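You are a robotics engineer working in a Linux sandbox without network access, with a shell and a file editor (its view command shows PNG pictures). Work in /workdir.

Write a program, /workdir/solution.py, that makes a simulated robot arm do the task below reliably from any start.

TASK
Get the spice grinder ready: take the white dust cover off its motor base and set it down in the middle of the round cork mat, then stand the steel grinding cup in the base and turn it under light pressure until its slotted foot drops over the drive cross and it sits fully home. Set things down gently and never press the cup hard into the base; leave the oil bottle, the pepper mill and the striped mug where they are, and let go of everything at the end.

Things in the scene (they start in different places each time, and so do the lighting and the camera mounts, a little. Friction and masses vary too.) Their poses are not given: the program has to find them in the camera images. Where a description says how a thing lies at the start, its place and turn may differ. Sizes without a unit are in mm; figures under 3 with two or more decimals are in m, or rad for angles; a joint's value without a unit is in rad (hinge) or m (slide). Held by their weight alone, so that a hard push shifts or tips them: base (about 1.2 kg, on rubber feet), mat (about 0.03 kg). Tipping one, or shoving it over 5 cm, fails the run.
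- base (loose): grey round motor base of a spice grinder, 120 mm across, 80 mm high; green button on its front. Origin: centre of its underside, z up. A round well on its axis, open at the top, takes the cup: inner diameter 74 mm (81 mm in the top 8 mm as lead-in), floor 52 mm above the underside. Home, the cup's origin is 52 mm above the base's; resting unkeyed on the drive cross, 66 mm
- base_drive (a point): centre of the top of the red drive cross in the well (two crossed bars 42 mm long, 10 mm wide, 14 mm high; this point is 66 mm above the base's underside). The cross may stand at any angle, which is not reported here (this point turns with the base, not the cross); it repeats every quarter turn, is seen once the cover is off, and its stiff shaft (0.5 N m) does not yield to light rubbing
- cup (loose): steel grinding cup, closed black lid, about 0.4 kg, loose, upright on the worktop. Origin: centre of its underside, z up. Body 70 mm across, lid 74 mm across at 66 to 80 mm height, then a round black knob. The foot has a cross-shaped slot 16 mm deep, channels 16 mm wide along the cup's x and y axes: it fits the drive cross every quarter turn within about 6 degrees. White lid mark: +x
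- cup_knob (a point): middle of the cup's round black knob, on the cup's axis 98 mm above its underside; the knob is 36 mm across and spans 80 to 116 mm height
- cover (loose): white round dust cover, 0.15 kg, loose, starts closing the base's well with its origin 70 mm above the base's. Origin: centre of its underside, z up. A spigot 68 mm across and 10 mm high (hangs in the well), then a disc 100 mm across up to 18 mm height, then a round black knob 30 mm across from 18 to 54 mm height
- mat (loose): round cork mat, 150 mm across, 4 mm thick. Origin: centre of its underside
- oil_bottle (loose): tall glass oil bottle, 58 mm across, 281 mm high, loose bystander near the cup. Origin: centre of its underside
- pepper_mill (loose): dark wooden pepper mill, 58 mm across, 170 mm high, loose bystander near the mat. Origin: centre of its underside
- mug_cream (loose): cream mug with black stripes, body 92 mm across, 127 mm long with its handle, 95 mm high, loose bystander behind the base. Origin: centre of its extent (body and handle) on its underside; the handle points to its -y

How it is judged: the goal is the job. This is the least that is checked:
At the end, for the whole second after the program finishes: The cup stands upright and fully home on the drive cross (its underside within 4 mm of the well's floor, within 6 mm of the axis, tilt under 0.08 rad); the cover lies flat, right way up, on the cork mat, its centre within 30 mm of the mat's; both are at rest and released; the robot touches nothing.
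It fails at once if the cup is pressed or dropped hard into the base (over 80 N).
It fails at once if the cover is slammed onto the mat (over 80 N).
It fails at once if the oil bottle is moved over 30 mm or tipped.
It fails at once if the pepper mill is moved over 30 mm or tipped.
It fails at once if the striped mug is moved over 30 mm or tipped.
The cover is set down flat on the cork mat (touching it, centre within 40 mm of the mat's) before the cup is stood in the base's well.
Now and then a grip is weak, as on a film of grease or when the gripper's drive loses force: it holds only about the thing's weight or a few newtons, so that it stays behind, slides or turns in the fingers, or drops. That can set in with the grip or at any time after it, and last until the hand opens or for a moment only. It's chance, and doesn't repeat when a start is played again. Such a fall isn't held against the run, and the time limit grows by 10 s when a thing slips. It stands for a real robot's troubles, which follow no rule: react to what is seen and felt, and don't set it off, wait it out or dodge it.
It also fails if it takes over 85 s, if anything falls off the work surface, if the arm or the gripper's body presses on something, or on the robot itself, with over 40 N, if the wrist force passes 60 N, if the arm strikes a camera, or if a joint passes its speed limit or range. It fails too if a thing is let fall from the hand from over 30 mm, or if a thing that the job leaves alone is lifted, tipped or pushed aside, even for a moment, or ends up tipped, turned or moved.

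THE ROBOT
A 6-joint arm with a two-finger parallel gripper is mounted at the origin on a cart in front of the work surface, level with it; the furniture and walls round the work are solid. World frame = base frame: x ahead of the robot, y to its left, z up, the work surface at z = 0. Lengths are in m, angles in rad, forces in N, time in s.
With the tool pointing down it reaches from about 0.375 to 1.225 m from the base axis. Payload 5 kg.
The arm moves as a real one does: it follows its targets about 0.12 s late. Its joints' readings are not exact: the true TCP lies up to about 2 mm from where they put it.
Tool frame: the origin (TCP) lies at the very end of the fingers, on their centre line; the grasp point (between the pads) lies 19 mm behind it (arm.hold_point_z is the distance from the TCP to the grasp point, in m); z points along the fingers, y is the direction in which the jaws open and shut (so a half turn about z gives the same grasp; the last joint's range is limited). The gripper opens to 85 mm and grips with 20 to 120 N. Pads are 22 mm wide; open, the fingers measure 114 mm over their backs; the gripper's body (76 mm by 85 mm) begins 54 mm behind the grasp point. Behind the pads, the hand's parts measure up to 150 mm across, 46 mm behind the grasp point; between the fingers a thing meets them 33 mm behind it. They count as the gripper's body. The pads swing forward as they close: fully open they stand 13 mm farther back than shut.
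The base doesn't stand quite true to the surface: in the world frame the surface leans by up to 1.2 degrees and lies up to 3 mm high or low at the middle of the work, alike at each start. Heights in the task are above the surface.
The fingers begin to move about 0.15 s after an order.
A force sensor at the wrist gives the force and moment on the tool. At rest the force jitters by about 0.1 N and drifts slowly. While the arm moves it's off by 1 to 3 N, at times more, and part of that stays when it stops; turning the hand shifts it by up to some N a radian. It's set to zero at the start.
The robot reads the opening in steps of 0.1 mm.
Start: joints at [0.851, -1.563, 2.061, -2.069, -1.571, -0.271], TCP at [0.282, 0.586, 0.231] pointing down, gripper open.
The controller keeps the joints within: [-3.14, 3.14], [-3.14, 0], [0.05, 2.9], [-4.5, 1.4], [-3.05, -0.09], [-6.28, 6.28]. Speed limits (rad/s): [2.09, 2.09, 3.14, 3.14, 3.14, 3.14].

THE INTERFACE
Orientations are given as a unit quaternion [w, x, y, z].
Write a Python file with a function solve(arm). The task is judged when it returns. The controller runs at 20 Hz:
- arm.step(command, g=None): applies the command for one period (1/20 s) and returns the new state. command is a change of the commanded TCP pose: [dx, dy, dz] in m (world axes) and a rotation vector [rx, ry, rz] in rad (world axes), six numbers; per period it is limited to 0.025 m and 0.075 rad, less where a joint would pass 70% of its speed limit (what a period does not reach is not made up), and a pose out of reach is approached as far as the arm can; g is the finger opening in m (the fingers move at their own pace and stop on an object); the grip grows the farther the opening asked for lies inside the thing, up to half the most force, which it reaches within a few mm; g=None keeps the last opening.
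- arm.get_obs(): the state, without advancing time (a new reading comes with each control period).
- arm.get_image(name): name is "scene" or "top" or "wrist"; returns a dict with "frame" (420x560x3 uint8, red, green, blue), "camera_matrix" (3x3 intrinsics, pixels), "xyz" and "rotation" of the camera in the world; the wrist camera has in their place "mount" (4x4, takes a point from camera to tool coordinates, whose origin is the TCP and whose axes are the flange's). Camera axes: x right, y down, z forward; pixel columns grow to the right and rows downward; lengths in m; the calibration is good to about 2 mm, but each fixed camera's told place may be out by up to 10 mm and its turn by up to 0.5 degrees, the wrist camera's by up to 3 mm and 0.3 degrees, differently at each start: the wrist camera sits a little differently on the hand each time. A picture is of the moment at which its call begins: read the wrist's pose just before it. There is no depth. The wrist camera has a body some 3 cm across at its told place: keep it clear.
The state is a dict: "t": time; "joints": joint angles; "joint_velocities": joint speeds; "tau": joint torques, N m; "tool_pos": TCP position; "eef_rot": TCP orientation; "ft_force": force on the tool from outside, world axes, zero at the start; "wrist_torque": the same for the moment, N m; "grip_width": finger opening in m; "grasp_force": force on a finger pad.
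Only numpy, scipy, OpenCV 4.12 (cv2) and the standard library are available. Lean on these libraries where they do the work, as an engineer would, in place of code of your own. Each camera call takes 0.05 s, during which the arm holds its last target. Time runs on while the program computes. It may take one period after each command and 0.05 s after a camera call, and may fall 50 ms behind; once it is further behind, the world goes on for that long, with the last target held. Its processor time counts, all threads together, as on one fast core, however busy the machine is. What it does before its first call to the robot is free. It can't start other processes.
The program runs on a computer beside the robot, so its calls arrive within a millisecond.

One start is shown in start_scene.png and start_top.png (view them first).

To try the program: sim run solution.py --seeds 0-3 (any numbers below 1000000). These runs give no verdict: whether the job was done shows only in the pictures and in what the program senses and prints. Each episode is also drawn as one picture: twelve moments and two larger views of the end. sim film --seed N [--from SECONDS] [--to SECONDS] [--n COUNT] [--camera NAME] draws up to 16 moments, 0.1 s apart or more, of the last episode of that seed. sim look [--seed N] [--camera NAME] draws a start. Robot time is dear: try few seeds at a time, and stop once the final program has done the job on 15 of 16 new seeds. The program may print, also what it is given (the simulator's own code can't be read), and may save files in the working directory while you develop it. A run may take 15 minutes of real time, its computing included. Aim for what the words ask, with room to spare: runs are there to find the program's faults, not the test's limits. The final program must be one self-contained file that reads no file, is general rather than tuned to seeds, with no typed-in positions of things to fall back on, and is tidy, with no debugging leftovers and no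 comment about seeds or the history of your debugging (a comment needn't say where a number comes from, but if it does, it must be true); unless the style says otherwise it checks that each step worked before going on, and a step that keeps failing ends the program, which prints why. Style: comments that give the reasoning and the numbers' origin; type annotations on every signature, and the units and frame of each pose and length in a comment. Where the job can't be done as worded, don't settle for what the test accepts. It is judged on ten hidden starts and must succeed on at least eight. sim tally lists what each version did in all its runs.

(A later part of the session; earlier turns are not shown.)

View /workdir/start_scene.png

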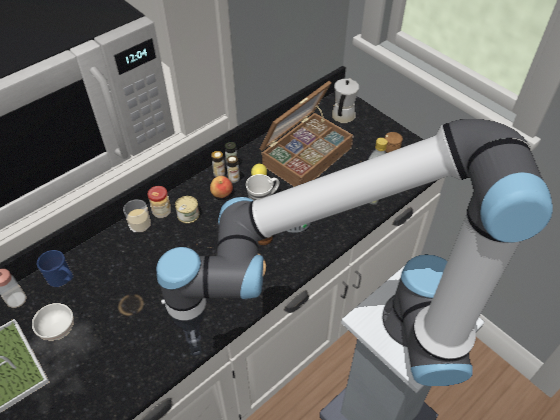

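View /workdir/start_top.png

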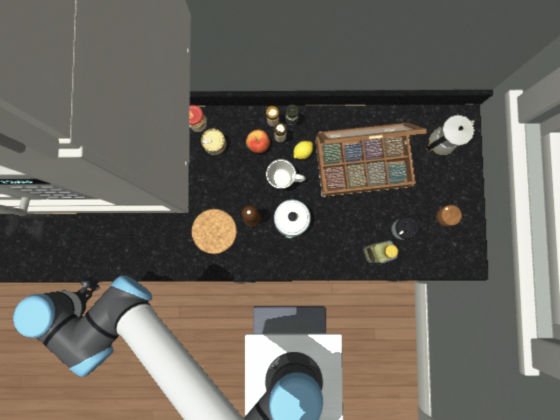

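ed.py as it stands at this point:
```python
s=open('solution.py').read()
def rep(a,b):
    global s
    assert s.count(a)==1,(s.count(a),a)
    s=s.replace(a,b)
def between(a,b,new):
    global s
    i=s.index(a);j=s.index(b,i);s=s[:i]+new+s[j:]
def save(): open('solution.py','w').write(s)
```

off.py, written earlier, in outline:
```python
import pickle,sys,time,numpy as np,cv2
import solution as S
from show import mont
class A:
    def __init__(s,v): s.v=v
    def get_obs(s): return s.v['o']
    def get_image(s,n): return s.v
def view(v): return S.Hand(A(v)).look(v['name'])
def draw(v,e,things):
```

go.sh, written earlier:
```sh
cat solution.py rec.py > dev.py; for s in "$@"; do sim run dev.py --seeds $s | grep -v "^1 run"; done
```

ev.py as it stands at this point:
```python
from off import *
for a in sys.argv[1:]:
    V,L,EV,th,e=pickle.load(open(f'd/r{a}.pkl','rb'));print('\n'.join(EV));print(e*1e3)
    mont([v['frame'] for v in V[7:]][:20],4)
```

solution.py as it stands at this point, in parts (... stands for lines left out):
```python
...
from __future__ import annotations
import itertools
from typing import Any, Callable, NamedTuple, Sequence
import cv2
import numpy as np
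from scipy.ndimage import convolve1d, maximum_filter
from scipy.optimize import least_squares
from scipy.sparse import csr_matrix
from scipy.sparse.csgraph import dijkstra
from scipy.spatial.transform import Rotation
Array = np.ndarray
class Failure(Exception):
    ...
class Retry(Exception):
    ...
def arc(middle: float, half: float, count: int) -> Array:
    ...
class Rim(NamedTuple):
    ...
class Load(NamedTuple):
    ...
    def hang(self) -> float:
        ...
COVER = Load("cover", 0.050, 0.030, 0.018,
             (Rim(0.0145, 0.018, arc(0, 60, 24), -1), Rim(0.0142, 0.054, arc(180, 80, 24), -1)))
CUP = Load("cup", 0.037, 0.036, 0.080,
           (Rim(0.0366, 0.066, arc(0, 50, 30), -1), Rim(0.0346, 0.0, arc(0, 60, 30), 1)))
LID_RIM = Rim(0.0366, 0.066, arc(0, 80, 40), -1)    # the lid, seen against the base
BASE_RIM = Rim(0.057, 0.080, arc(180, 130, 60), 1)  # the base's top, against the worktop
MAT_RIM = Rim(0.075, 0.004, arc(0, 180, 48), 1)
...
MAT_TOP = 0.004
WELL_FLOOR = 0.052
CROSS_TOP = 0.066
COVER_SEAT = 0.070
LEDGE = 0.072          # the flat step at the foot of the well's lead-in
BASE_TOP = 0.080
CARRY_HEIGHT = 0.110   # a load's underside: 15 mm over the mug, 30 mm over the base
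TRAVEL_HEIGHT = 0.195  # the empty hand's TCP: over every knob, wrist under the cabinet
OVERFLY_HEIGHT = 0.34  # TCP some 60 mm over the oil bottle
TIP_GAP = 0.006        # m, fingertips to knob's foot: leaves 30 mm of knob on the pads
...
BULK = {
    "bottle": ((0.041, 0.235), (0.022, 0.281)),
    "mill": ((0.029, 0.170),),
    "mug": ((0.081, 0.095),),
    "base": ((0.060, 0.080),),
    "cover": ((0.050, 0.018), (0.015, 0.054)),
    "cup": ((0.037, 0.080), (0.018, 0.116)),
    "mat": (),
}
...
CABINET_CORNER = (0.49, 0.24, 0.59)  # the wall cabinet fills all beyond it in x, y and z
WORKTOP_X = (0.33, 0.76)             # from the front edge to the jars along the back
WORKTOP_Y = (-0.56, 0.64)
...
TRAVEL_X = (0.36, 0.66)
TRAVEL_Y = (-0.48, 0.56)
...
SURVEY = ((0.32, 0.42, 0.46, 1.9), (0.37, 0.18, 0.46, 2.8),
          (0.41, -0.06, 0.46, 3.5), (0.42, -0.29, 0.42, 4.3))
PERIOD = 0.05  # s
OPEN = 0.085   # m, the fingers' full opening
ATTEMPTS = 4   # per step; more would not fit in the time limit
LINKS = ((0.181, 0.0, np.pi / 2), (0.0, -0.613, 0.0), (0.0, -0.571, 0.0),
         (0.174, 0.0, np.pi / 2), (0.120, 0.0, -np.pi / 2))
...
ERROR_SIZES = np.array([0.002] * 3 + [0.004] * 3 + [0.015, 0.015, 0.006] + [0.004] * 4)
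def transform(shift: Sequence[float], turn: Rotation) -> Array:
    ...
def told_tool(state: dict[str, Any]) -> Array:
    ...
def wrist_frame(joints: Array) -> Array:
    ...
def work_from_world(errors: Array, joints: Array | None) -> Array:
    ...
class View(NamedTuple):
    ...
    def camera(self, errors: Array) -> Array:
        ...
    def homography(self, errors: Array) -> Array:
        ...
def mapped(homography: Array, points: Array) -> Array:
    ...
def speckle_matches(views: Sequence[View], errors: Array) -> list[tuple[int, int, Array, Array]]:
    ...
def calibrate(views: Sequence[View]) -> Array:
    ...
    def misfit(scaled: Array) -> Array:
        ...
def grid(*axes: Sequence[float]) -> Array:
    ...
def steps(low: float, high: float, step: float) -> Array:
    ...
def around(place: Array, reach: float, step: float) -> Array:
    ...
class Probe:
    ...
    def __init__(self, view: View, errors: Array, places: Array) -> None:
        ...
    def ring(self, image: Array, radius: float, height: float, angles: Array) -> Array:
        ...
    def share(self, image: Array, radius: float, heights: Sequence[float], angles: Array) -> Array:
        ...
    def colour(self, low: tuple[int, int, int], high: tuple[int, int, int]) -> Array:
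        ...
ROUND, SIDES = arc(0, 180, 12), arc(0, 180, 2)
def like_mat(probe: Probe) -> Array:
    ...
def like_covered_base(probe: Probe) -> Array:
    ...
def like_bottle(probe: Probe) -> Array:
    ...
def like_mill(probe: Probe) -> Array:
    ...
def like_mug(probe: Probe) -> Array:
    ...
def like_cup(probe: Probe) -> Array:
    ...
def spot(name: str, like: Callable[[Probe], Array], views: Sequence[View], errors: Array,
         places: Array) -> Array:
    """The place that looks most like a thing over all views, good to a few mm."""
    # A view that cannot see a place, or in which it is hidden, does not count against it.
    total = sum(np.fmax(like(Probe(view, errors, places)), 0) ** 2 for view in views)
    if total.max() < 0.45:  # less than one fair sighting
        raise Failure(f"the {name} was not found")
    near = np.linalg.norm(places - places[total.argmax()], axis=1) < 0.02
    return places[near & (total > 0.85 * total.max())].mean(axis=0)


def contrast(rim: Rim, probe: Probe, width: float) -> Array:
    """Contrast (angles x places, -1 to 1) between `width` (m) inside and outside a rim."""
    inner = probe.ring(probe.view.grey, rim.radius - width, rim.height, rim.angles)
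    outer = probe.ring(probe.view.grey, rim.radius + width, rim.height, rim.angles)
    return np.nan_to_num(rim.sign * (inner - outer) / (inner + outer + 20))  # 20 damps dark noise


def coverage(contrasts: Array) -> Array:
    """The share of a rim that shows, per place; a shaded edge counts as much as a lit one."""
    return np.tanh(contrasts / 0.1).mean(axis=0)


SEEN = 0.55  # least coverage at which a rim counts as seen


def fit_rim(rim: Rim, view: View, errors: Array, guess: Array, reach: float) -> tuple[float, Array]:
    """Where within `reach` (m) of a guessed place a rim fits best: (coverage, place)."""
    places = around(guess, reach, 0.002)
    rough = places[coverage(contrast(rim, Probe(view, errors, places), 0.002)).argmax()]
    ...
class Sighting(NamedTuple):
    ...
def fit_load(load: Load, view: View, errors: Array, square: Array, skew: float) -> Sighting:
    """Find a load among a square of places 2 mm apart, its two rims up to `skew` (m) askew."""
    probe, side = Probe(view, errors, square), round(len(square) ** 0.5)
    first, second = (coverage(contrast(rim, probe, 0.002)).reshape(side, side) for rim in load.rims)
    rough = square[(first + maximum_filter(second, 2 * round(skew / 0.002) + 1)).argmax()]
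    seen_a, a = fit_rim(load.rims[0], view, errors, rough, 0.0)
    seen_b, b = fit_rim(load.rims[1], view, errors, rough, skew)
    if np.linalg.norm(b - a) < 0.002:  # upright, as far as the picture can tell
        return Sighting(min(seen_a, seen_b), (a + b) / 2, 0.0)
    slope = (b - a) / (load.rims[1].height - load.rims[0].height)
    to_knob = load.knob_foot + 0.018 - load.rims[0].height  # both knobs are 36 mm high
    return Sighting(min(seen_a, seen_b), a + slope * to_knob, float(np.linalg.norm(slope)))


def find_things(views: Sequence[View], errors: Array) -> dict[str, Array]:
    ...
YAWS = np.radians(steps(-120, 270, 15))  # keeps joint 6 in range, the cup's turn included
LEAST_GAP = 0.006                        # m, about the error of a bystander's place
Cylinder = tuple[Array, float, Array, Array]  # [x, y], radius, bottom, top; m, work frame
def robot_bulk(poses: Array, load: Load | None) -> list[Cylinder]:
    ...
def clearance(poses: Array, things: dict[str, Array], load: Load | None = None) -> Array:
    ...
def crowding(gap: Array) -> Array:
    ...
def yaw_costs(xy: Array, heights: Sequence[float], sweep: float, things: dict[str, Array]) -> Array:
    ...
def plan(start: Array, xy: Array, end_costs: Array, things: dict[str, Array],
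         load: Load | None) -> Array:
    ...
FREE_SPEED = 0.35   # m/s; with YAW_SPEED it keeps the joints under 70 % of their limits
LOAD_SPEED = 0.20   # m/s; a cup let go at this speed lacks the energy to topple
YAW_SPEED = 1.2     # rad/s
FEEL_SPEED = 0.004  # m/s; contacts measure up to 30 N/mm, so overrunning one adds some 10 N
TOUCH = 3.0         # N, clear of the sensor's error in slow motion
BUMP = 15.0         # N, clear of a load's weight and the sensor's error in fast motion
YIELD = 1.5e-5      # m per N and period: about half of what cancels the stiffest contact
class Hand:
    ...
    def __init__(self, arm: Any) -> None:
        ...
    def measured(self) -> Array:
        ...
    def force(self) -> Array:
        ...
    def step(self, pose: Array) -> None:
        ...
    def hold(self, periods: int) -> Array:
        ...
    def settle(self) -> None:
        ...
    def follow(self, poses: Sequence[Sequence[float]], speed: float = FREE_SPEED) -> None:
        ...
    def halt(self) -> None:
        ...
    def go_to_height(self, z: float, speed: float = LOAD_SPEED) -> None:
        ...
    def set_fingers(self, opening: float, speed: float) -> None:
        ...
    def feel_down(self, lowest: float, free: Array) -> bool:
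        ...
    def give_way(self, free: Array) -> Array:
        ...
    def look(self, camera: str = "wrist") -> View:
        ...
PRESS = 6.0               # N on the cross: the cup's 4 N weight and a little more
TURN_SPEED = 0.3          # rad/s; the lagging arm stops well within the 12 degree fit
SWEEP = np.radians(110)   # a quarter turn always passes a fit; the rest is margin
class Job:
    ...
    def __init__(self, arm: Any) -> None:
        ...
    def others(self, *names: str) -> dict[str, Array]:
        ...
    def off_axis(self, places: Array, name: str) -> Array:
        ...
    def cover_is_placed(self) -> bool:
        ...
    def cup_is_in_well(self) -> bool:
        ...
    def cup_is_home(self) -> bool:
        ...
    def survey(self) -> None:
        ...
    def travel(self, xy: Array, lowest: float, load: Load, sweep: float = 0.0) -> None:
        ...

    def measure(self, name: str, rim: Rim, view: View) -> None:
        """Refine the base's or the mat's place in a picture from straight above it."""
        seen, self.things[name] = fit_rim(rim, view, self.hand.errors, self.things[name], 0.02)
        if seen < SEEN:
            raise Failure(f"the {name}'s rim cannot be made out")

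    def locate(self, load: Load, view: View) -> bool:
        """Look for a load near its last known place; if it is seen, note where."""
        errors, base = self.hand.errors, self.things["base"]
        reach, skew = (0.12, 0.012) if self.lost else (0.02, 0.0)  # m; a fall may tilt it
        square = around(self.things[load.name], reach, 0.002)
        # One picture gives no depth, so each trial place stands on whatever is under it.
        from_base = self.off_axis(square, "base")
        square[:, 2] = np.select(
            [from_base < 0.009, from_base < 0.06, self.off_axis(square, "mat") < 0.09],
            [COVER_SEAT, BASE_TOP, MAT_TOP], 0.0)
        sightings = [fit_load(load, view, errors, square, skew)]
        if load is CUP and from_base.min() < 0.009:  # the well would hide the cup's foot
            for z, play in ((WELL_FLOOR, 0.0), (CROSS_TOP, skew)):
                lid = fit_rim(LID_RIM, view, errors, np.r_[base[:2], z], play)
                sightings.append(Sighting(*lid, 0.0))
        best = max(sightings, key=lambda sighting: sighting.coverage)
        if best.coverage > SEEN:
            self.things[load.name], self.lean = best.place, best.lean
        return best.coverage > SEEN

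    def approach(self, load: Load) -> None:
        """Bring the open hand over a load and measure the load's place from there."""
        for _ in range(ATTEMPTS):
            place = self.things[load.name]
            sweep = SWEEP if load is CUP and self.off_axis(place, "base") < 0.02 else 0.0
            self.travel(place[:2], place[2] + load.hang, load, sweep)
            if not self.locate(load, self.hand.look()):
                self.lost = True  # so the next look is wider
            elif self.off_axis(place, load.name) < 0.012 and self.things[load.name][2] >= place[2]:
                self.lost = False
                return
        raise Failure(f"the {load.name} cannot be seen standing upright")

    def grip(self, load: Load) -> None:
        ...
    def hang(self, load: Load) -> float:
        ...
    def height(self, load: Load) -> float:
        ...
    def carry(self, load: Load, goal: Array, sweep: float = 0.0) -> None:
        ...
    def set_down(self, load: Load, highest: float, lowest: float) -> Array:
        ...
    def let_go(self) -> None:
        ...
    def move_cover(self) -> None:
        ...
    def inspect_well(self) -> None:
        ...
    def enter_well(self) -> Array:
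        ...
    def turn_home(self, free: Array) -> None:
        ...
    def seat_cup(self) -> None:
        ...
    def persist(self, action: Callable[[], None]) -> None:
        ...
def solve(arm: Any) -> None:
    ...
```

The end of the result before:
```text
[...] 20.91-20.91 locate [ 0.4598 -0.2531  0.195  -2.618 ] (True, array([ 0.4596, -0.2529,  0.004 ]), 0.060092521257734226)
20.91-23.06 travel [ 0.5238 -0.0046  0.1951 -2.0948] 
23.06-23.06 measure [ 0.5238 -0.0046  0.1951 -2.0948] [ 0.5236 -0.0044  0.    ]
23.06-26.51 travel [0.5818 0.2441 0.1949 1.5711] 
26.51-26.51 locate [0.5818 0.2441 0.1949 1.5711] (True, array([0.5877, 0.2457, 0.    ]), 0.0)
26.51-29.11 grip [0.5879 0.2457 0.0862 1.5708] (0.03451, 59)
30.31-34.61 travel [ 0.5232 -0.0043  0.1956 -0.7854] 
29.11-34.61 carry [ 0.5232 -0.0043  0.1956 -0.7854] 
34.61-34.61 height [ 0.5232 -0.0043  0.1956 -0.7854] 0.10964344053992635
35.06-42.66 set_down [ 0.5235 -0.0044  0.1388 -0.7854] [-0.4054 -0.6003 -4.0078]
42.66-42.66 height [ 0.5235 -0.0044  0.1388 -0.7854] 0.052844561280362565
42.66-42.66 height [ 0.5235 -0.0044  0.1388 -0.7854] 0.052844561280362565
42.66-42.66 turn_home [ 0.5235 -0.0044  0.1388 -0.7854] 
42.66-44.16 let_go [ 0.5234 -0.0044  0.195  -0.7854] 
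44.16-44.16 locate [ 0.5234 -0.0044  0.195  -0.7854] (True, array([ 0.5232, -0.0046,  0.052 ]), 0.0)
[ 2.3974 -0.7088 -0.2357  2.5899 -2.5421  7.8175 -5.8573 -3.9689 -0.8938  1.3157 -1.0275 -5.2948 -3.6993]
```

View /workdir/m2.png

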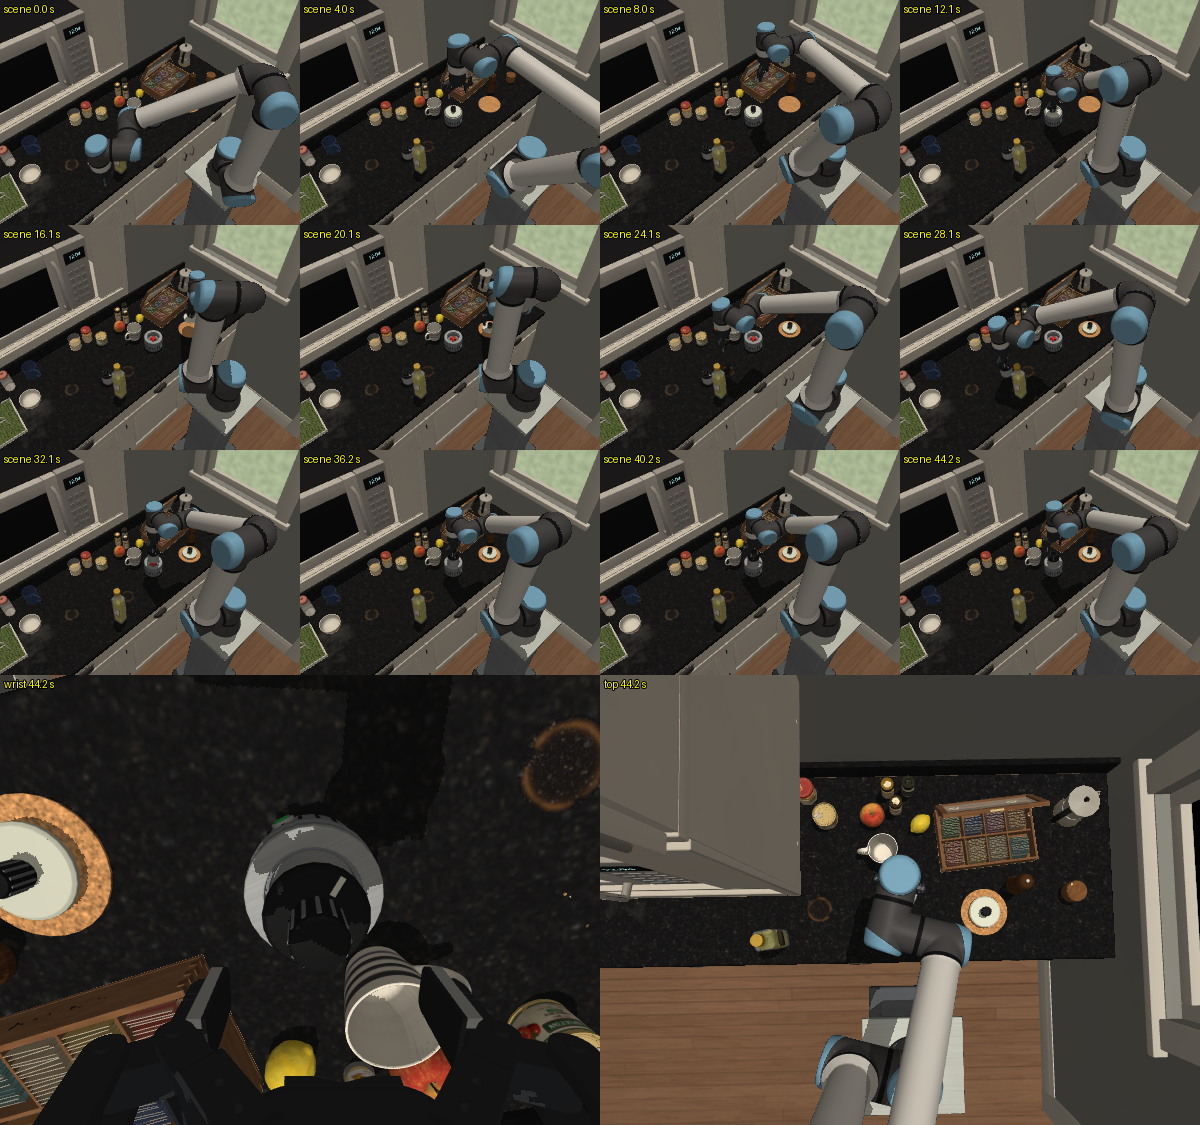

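```bash
cd /workdir; python3 - <<'E'
from ed import *
between('''    total = sum(np.fmax''','def contrast','''    scores = [np.fmax(like(Probe(view, errors, places)), 0) ** 2 for view in views]
    total = sum(scores)
    if total.max() < 0.45:  # less than one fair sighting
        raise Failure(f"the {name} was not found")
    # The fixed cameras help to tell which thing it is, but may put it over 20 mm out.
    near = np.linalg.norm(places - places[total.argmax()], axis=1) < 0.03
    exact = near * sum(score * (0.15 if view.joints is None else 1.0)
                       for view, score in zip(views, scores))
    return places[exact > 0.8 * exact.max()].mean(axis=0)


''')
rep('''    if np.linalg.norm(b - a) < 0.002:  # upright''','''    if not skew or np.linalg.norm(b - a) < 0.003:  # upright''')
save()
E
cat > chk.py <<'E'
from off import *
ims=[]
for a in sys.argv[1:]:
    V,L,EV,th,e=pickle.load(open(f'd/r{a}.pkl','rb'));W=[view(x) for x in V[:7]];t0=S.find_things(W,e)
    print('r'+a,margins(W,e,t0))
    out=' base err %s'%((t0['base']-th['base'])[:2]*1e3).round()
    for l in EV:
        if ' locate ' in l or ' measure ' in l:
            t=float(l[:5]);v=view(min(V[7:],key=lambda x:abs(x['o']['t']-t)))
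            if 'measure' in l:
                p=np.array(l.split('[')[-1].strip('] ').split(),float);b=np.linalg.norm(p-th['base'])<.03
                out+=' %s %.2f'%('base' if b else 'mat',S.fit_rim(S.BASE_RIM if b else S.MAT_RIM,v,e,p,0.)[0])
            else:
                p=np.array(eval(l.split('array(')[1].split(')')[0]))
                if p[2]==.052: out+=' lid52/66 %.2f/%.2f/%.2f wide %.2f'%(S.fit_rim(S.LID_RIM,v,e,p,0.)[0],S.fit_rim(S.LID_RIM,v,e,p+[0,0,.014],0.)[0],S.fit_rim(S.LID_RIM,v,e,p+[0,0,.014],0.012)[0],S.fit_load(S.CUP,v,e,S.around(p+[0,0,.028],.06,.002),.012)[0])
                else:
                    ld=S.CUP if p[2]==0 else S.COVER;r=S.fit_load(ld,v,e,S.around(p,.12,.002),.012)
                    out+=' %s %.2f(d%.0f,l%.2f)'%(ld.name,r[0],np.linalg.norm(r[1]-p)*1e3,r[2])
                    if ld is S.CUP: out+=' err %s'%((t0['cup']-p)[:2]*1e3).round()
    print(out);ims+=[draw(w,e,t0) for w in W[2:6]]
mont(ims[:16],4)
E
python3 chk.py 1 2
```

View /workdir/m.png

```text
r1 base(0.552,0.037) 1.9/0.7@0.73,0.07  mat(0.481,-0.239) 1.9/0.7@0.68,-0.15  bottle(0.411,0.417) 3.0/0.8@0.73,-0.02  mill(0.564,-0.341) 2.6/1.0@0.38,-0.25  mug(0.681,0.079) 2.6/0.4@0.34,-0.36  cup(0.532,0.414) 2.7/0.3@0.71,0.17  
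 base err [3. 3.] base 1.00 cover 0.99(d0,l0.00) cover 0.99(d0,l0.00) mat 1.00 cover 0.96(d0,l0.00) base 1.00 cup 0.91(d0,l0.00) err [-0.  1.] lid52/66 1.00/1.00/1.00 wide 0.46
r2 base(0.525,-0.005) 3.0/0.5@0.72,0.03  mat(0.460,-0.253) 3.7/0.6@0.68,-0.26  bottle(0.531,0.125) 2.2/0.7@0.73,-0.03  mill(0.504,-0.128) 2.9/0.5@0.71,-0.17  mug(0.672,0.058) 2.1/0.5@0.34,-0.36  cup(0.582,0.244) 1.2/0.3@0.73,-0.37  
 base err [ 1. -1.] base 1.00 cover 1.00(d0,l0.00) mat 1.00 cover 1.00(d0,l0.00) base 0.96 cup 0.91(d0,l0.00) err [-6. -2.] lid52/66 1.00/1.00/1.00 wide 0.68
```

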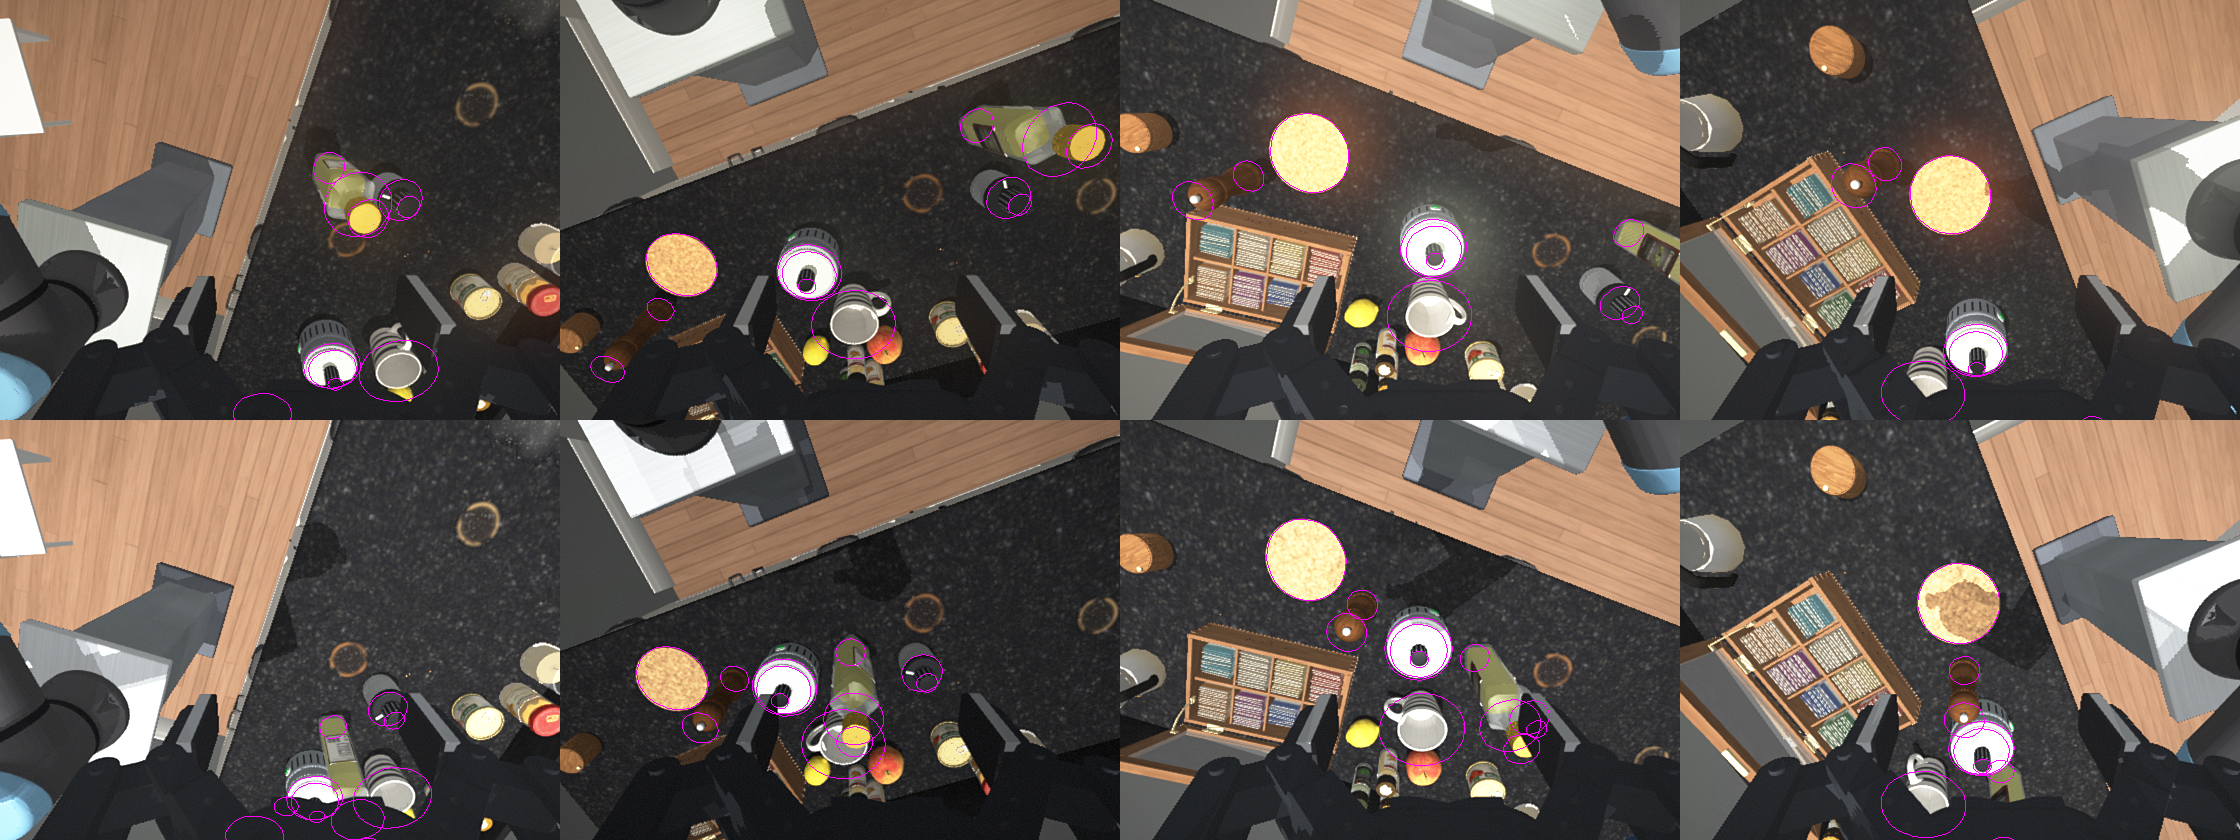

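```bash
cd /workdir; python3 - <<'E'
from ed import *
between('    def locate(','    def approach','''    def locate_in_well(self, view: View) -> bool:
        """Look for the cup in the well, where its foot is hidden; if it is there, note how deep."""
        hand, axis = self.hand, self.things["base"][:2]
        if fit_rim(LID_RIM, view, hand.errors, np.r_[axis, CROSS_TOP], 0.006)[0] < SEEN:
            return False
        # Seen again from a quarter turn away, the lid fits in one place only at its true height.
        aside = np.where(np.abs(YAWS - hand.pose[3]) > 1.5, 0.0, np.inf)
        hand.follow(plan(hand.pose, axis, aside, self.others("cup"), None))
        views = (view, hand.look())
        depths = []
        for z in (WELL_FLOOR, CROSS_TOP):
            (_, a), (seen, b) = (fit_rim(LID_RIM, v, hand.errors, np.r_[axis, z], 0.006)
                                 for v in views)
            depths.append((np.linalg.norm(a - b) if seen > SEEN else np.inf, (a + b) / 2))
        mismatch, place = min(depths, key=lambda depth: depth[0])
        if mismatch > 0.004:
            return False
        self.things["cup"], self.lean = place, 0.0
        return True

    def locate(self, load: Load, view: View) -> bool:
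        """Look for a load near its last known place; if it is seen, note where."""
        last = self.things[load.name]
        if load is CUP and self.off_axis(last, "base") < 0.06 and self.locate_in_well(view):
            return True
        reach, skew = (0.12, 0.012) if self.lost else (0.02, 0.0)  # m; a fall may tilt it
        square = around(last, reach, 0.002)
        # One picture gives no depth, so each trial place stands on whatever is under it.
        from_base = self.off_axis(square, "base")
        square[:, 2] = np.select(
            [from_base < 0.009, from_base < 0.06, self.off_axis(square, "mat") < 0.09],
            [COVER_SEAT, BASE_TOP, MAT_TOP], 0.0)
        sighting = fit_load(load, view, self.hand.errors, square, skew)
        if sighting.coverage < SEEN:
            return False
        self.things[load.name], self.lean = sighting.place, sighting.lean
        return True

''')
rep("SEEN = 0.55  #","SEEN = 0.7  #")
save()
E
python3 - <<'E'
s=open('/workdir/chk.py').read()
i=s.index("                if p[2]==.052");j=s.index("                else:\n                    ld")
s=s[:i]+'''                if p[2] in(.052,.066):
                    k=int(np.argmin([abs(x['o']['t']-t) for x in V]))
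                    out+=' lid mismatch52/66 %s'%[round(float(np.linalg.norm(np.subtract(*[S.fit_rim(S.LID_RIM,view(x),e,th['base']+[0,0,z],.006)[1] for x in V[k-1:k+1]])))*1e3,1) for z in (.052,.066)]
'''+s[j:]
s=s.replace("            else:\n                p=np","                if b: out+='(nolid %.2f)'%S.fit_rim(S.LID_RIM,v,e,p+[0,0,.066],.006)[0]\n            else:\n                p=np")
open('/workdir/chk.py','w').write(s)
E
sh go.sh 0 4 11 13 24 27; python3 chk.py 3 4 5 6 7 8
```

```text
seed 0: ran (47.78 s, 0.28 s of it while the program computed)
  peaks (forces smoothed over 0.04 s; joint_speed as a share of its limit): {'wrist_N': 7.3, 'joint_speed': 0.64}
  printed:
    Done: the cover is on the mat and the cup is home.
    saved r3
seed 0 drawn, picture: /workdir/pics/film_13_0.png
seed 4: ran (47.99 s, 0.29 s of it while the program computed)
  peaks (forces smoothed over 0.04 s; joint_speed as a share of its limit): {'wrist_N': 13.21, 'joint_speed': 0.64}
  printed:
    Done: the cover is on the mat and the cup is home.
    saved r4
seed 4 drawn, picture: /workdir/pics/film_14_4.png
seed 11: ran (49.99 s, 0.29 s of it while the program computed)
  peaks (forces smoothed over 0.04 s; joint_speed as a share of its limit): {'wrist_N': 5.56, 'joint_speed': 0.64}
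  printed:
    Done: the cover is on the mat and the cup is home.
    saved r5
seed 11 drawn, picture: /workdir/pics/film_15_11.png
seed 13: ran (46.82 s, 0.27 s of it while the program computed)
  peaks (forces smoothed over 0.04 s; joint_speed as a share of its limit): {'wrist_N': 6.16, 'joint_speed': 0.64}
  printed:
    Done: the cover is on the mat and the cup is home.
    saved r6
seed 13 drawn, picture: /workdir/pics/film_16_13.png
seed 24: ran (48.57 s, 0.32 s of it while the program computed)
  peaks (forces smoothed over 0.04 s; joint_speed as a share of its limit): {'wrist_N': 8.37, 'joint_speed': 0.64}
  printed:
    Done: the cover is on the mat and the cup is home.
    saved r7
seed 24 drawn, picture: /workdir/pics/film_17_24.png
seed 27: ran (59.54 s, 0.29 s of it while the program computed)
  peaks (forces smoothed over 0.04 s; joint_speed as a share of its limit): {'wrist_N': 6.02, 'joint_speed': 0.64}
  printed:
    12.3 s: the cover slipped out of the fingers
    33.2 s: the cup slipped out of the fingers
    Done: the cover is on the mat and the cup is home.
    saved r8
seed 27 drawn, picture: /workdir/pics/film_18_27.png
r3 base(0.540,0.030) 2.0/0.7@0.73,0.04  mat(0.413,-0.304) 4.0/0.7@0.66,-0.16  bottle(0.515,0.510) 2.5/0.7@0.73,-0.03  mill(0.503,-0.212) 4.0/0.6@0.54,-0.51  mug(0.692,0.045) 2.9/0.3@0.35,-0.33  cup(0.432,0.406) 4.6/0.2@0.61,0.11  
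 base err [-1. -0.] base 1.00(nolid 0.21) cover 1.00(d0,l0.00) mat 1.00 cover 1.00(d0,l0.00) base 1.00(nolid 0.21) cup 0.94(d0,l0.00) err [3. 3.] lid mismatch52/66 [0.3, 1.5]
r4 base(0.574,0.000) 3.3/0.4@0.61,0.05  mat(0.445,-0.240) 3.6/0.6@0.65,-0.27  bottle(0.465,0.315) 2.7/0.7@0.72,-0.03  mill(0.497,-0.118) 3.2/0.8@0.70,-0.16  mug(0.736,0.032) 2.8/0.4@0.37,-0.33  cup(0.564,0.238) 0.9/0.2@0.36,0.56  
 base err [-2.  0.] base 1.00(nolid 0.18) cover 1.00(d0,l0.00) mat 1.00 cover 0.99(d0,l0.00) base 1.00(nolid 0.21) cup 0.97(d0,l0.00) err [3. 1.] lid mismatch52/66 [0.2, 1.1]
r5 base(0.510,0.088) 3.3/0.5@0.70,0.09  mat(0.558,0.291) 2.3/0.8@0.54,-0.49  bottle(0.471,-0.327) 3.1/0.7@0.71,-0.03  mill(0.673,0.350) 2.0/0.7@0.52,-0.49  mug(0.666,0.097) 3.4/0.4@0.33,-0.36  cup(0.432,-0.458) 1.5/0.3@0.70,0.17  
 base err [-0.  5.] base 1.00(nolid 0.04) cover 1.00(d0,l0.00) mat 0.97 cover 1.00(d0,l0.00) base 1.00(nolid 0.24) cup 0.98(d0,l0.00) err [-1. -0.] lid mismatch52/66 [0.0, 1.2]
r6 base(0.543,0.145) 2.9/0.4@0.73,0.17  mat(0.563,0.393) 3.2/0.5@0.76,-0.34  bottle(0.547,-0.412) 2.3/0.8@0.74,-0.03  mill(0.696,0.402) 2.0/0.6@0.55,-0.51  mug(0.691,0.165) 2.6/0.4@0.37,-0.38  cup(0.424,-0.476) 1.0/0.3@0.70,0.25  
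 base err [-3. -0.] base 1.00(nolid 0.10) cover 0.99(d0,l0.00) mat 1.00 cover 0.99(d0,l0.00) base 1.00(nolid 0.21) cup 0.92(d0,l0.00) err [-1. -3.] lid mismatch52/66 [0.4, 1.5]
r7 base(0.455,0.063) 3.8/0.6@0.61,0.10  mat(0.401,-0.293) 2.6/0.6@0.64,-0.12  bottle(0.546,0.391) 1.8/0.7@0.72,-0.01  mill(0.445,-0.416) 2.8/0.6@0.70,-0.15  mug(0.606,0.103) 2.7/0.5@0.34,-0.37  cup(0.600,0.274) 1.7/0.3@0.65,0.02  
 base err [-1.  1.] base 1.00(nolid 0.13) cover 1.00(d0,l0.00) mat 1.00 cover 1.00(d0,l0.00) base 1.00(nolid 0.15) cup 0.92(d0,l0.00) err [-5. -0.] lid mismatch52/66 [0.0, 1.6]
r8 base(0.459,-0.011) 2.9/0.5@0.65,0.03  mat(0.446,-0.373) 3.9/0.7@0.46,-0.42  bottle(0.554,0.196) 2.5/0.6@0.74,-0.04  mill(0.546,-0.299) 2.8/0.8@0.71,-0.17  mug(0.603,0.025) 1.9/0.4@0.33,-0.36  cup(0.606,0.316) 2.1/0.3@0.67,0.08  
 base err [-0. -2.] base 1.00(nolid 0.21) cover 1.00(d0,l0.00) cover 1.00(d0,l0.00) mat 1.00 cover 1.00(d0,l0.00) base 1.00(nolid 0.34) cup 0.92(d0,l0.00) err [-1.  1.] cup 0.96(d0,l0.00) err [-0.  1.] lid mismatch52/66 [0.6, 1.4]
```

```bash
cd /workdir; cat > t.py <<'E'
from off import *
ims=[]
for a in range(1,9):
    V,L,EV,th,e=pickle.load(open(f'd/r{a}.pkl','rb'));W=[view(x) for x in V[:7]];t0=S.find_things(W,e)
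    print(a,[round(float(np.fmax(S.like_cup(S.Probe(w,e,S.around(t0['cup'],.006,.003))),0).max()),2) for w in W],end=' ')
    if a>2:
      for h in (30,40,50): print([round(float(np.linalg.norm(np.subtract(*[S.fit_rim(S.Rim(.0366,.066,S.arc(0,h,30),-1),view(x),e,th['base']+[0,0,z],.006)[1] for x in V[-2:]])))*1e3,1) for z in (.052,.066)],end='')
    print()
    if a in (4,6,2): ims+=[w.rgb for w in W[2:6]]
mont(ims,4)
print('\n'.join(EV))
for o in L:
    if 11.5<o['t']<12.4 or 32.4<o['t']<33.3: print('%.2f'%o['t'],(o['tool_pos']*1e3).round(1),o['ft_force'].round(1),'%.4f %.0f'%(o['grip_width'],o['grasp_force']))
E
python3 t.py
```

View /workdir/m.png

```text
1 [0.1, 0.0, 0.72, 1.0, 1.0, 0.0, 0.67] 
2 [0.0, 0.0, 0.0, 1.0, 0.0, 0.0, 1.0] 
3 [0.9, 1.0, 1.0, 1.0, 1.0, 0.0, 0.76] [0.6, 3.8][0.6, 3.6][0.6, 3.7]
4 [0.02, 0.0, 0.19, 0.92, 0.0, 0.0, 0.0] [0.6, 3.8][0.6, 3.5][0.4, 3.4]
5 [1.0, 0.0, 0.0, 0.0, 1.0, 0.81, 0.09] [0.6, 3.8][0.6, 3.8][0.6, 3.8]
6 [0.43, 0.0, 0.0, 0.0, 1.0, 0.69, 0.07] [0.9, 3.7][0.7, 3.5][0.8, 3.2]
7 [0.0, 0.0, 0.0, 1.0, 0.0, 0.0, 0.86] [1.2, 3.2][1.0, 3.0][1.2, 3.0]
8 [0.92, 0.0, 1.0, 1.0, 0.0, 0.0, 1.0] [0.9, 3.4][1.0, 3.2][1.0, 3.2]
 8.74- 8.74 measure [ 0.459  -0.011   0.1951 -2.8798] [ 0.4592 -0.0094  0.    ]
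 0.00- 8.74 survey [ 0.459  -0.011   0.1951 -2.8798] 
 8.74- 9.19 travel [ 0.459  -0.011   0.195  -2.8798] 
 9.19- 9.19 locate [ 0.459  -0.011   0.195  -2.8798] (True, array([ 0.4596, -0.0104,  0.07  ]), 0.0)
 9.19-11.79 grip [ 0.4596 -0.0104  0.094  -2.8798] (0.029725, 6)
12.34-13.79 let_go [ 0.4597 -0.0104  0.195  -2.8798] 
13.79-14.19 travel [ 0.46   -0.0106  0.195  -2.8798] 
14.19-14.19 locate [ 0.46   -0.0106  0.195  -2.8798] (True, array([ 0.4597, -0.0104,  0.07  ]), 0.0)
14.19-16.74 grip [ 0.4598 -0.0104  0.0941 -2.8798] (0.029435, 16)
17.59-20.09 travel [ 0.4455 -0.3724  0.1339 -2.8799] 
16.74-20.09 carry [ 0.4455 -0.3724  0.1339 -2.8799] 
20.09-23.49 set_down [ 0.4456 -0.3726  0.0275 -2.8798] [-0.8097  0.6866 -1.3737]
23.49-25.44 let_go [ 0.4456 -0.3725  0.195  -2.8798] 
25.44-25.44 measure [ 0.4456 -0.3725  0.195  -2.8798] [ 0.4456 -0.3726  0.    ]
25.44-25.44 locate [ 0.4456 -0.3725  0.195  -2.8798] (True, array([ 0.4453, -0.3723,  0.004 ]), 0.0)
25.44-27.14 travel [ 0.4592 -0.0094  0.195  -2.8796] 
27.14-27.14 measure [ 0.4592 -0.0094  0.195  -2.8796] [ 0.4594 -0.0094  0.    ]
27.14-30.04 travel [0.6059 0.3161 0.1949 1.8324] 
30.04-30.04 locate [0.6059 0.3161 0.1949 1.8324] (True, array([0.6067, 0.3148, 0.    ]), 0.0)
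30.04-32.69 grip [0.6068 0.3148 0.0861 1.8326] (0.035235, 30)
33.19-34.49 let_go [0.6068 0.3148 0.195  1.8326] 
34.49-34.89 travel [0.6067 0.3147 0.195  1.8326] 
34.89-34.89 locate [0.6067 0.3147 0.195  1.8326] (True, array([0.6064, 0.3147, 0.    ]), 0.0)
34.89-37.49 grip [0.6066 0.3147 0.0862 1.8326] (0.03451, 59)
38.69-41.94 travel [ 0.4591 -0.0092  0.1956  1.8325] 
37.49-41.94 carry [ 0.4591 -0.0092  0.1956  1.8325] 
41.94-41.94 height [ 0.4591 -0.0092  0.1956  1.8325] 0.10964959799817679
42.39-46.64 set_down [ 0.4593 -0.0094  0.1526  1.8326] [-0.1482  0.5445 -3.8016]
46.64-46.64 height [ 0.4593 -0.0094  0.1526  1.8326] 0.06609594015831989
46.64-46.64 height [ 0.4593 -0.0094  0.1526  1.8326] 0.06609594015831989
54.69-54.69 height [ 0.459  -0.0093  0.1387  0.6476] 0.05271561062228043
46.64-54.69 turn_home [ 0.459  -0.0093  0.1387  0.6476] 
54.69-56.09 let_go [ 0.459  -0.0092  0.195   0.6476] 
56.09-58.19 locate [ 0.4594 -0.0094  0.195  -1.047 ] (True, array([ 0.4587, -0.0094,  0.052 ]), 0.0)
11.54 [459.   -9.4  91.7] [-2.   1.2  4.6] 0.0286 59
11.59 [459.   -9.4  91.7] [-1.9  1.2  4.7] 0.0286 59
11.64 [458.9  -9.4  91.7] [-1.6  1.2  4.5] 0.0286 59
11.69 [459.   -9.4  91.7] [-1.8  1.2  4.6] 0.0286 59
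11.74 [458.8  -9.4  91.5] [-0.4  0.8 -0.4] 0.0296 10
11.79 [458.8  -9.3  91.5] [-0.4  0.7 -0.1] 0.0297 6
11.89 [458.8  -9.4  91.5] [-0.6  0.7 -0.2] 0.0297 5
11.94 [458.7  -9.3  91.6] [-0.6  0.4 -1.1] 0.0297 5
11.99 [458.7  -9.3  92.2] [-0.5  0.7 -1.6] 0.0297 5
12.04 [458.6  -9.3  93.9] [-0.2  0.9 -1.5] 0.0297 5
12.09 [458.5  -9.3  97.4] [-0.7  0.4 -1.5] 0.0297 5
12.14 [458.6  -9.4 102.8] [-0.3  1.4 -0.3] 0.0297 4
12.19 [458.7  -9.5 109.5] [-1.6  1.1  0.4] 0.0297 3
12.24 [458.9  -9.6 116.4] [-0.7  1.2  0.6] 0.0294 5
12.29 [459.1  -9.7 122.4] [-0.5  0.6  0.7] 0.0283 0
12.34 [459.2  -9.8 126.7] [-0.3  0.6  1.2] 0.0223 0
12.39 [459.3  -9.8 129.3] [-0.4  0.8  1.4] 0.0220 0
32.44 [605.2 314.9  85.2] [-2.4 -0.4  4.8] 0.0345 59
32.49 [605.2 314.9  85.2] [-2.2 -0.1  4.9] 0.0345 59
32.54 [605.3 314.9  85.2] [-2.4 -0.4  4.7] 0.0345 59
32.59 [605.3 314.9  85.2] [-2.2 -0.4  4.8] 0.0345 59
32.64 [605.2 314.9  85.1] [-0.5  0.4  1.6] 0.0351 32
32.69 [605.2 314.9  85.1] [-0.8  0.1  1.5] 0.0352 30
32.79 [605.2 314.9  85.1] [-0.8  0.3  1.6] 0.0352 30
32.84 [605.1 314.9  85.2] [ 0.3  0.6 -2.8] 0.0352 29
32.89 [604.9 314.8  85.6] [ 0.2  0.5 -3.3] 0.0352 29
32.94 [604.8 314.7  87.3] [-0.   0.4 -3.3] 0.0352 28
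32.99 [604.8 314.7  90.7] [ 0.2  1.2 -3.3] 0.0352 25
33.04 [604.8 314.6  96.2] [ 0.1  0.5 -2.9] 0.0352 21
33.09 [604.9 314.6 103.6] [-0.9  0.4 -1.8] 0.0351 15
33.14 [605.  314.6 112.3] [-1.7  0.6 -2.1] 0.0341 25
33.19 [605.3 314.5 121.8] [-0.7  0.5 -0.2] 0.0286 0
33.24 [605.5 314.5 131.5] [-1.5  0.5  2.8] 0.0280 0
33.29 [606.  314.6 138.8] [-0.4  1.   2.1] 0.0280 0
```

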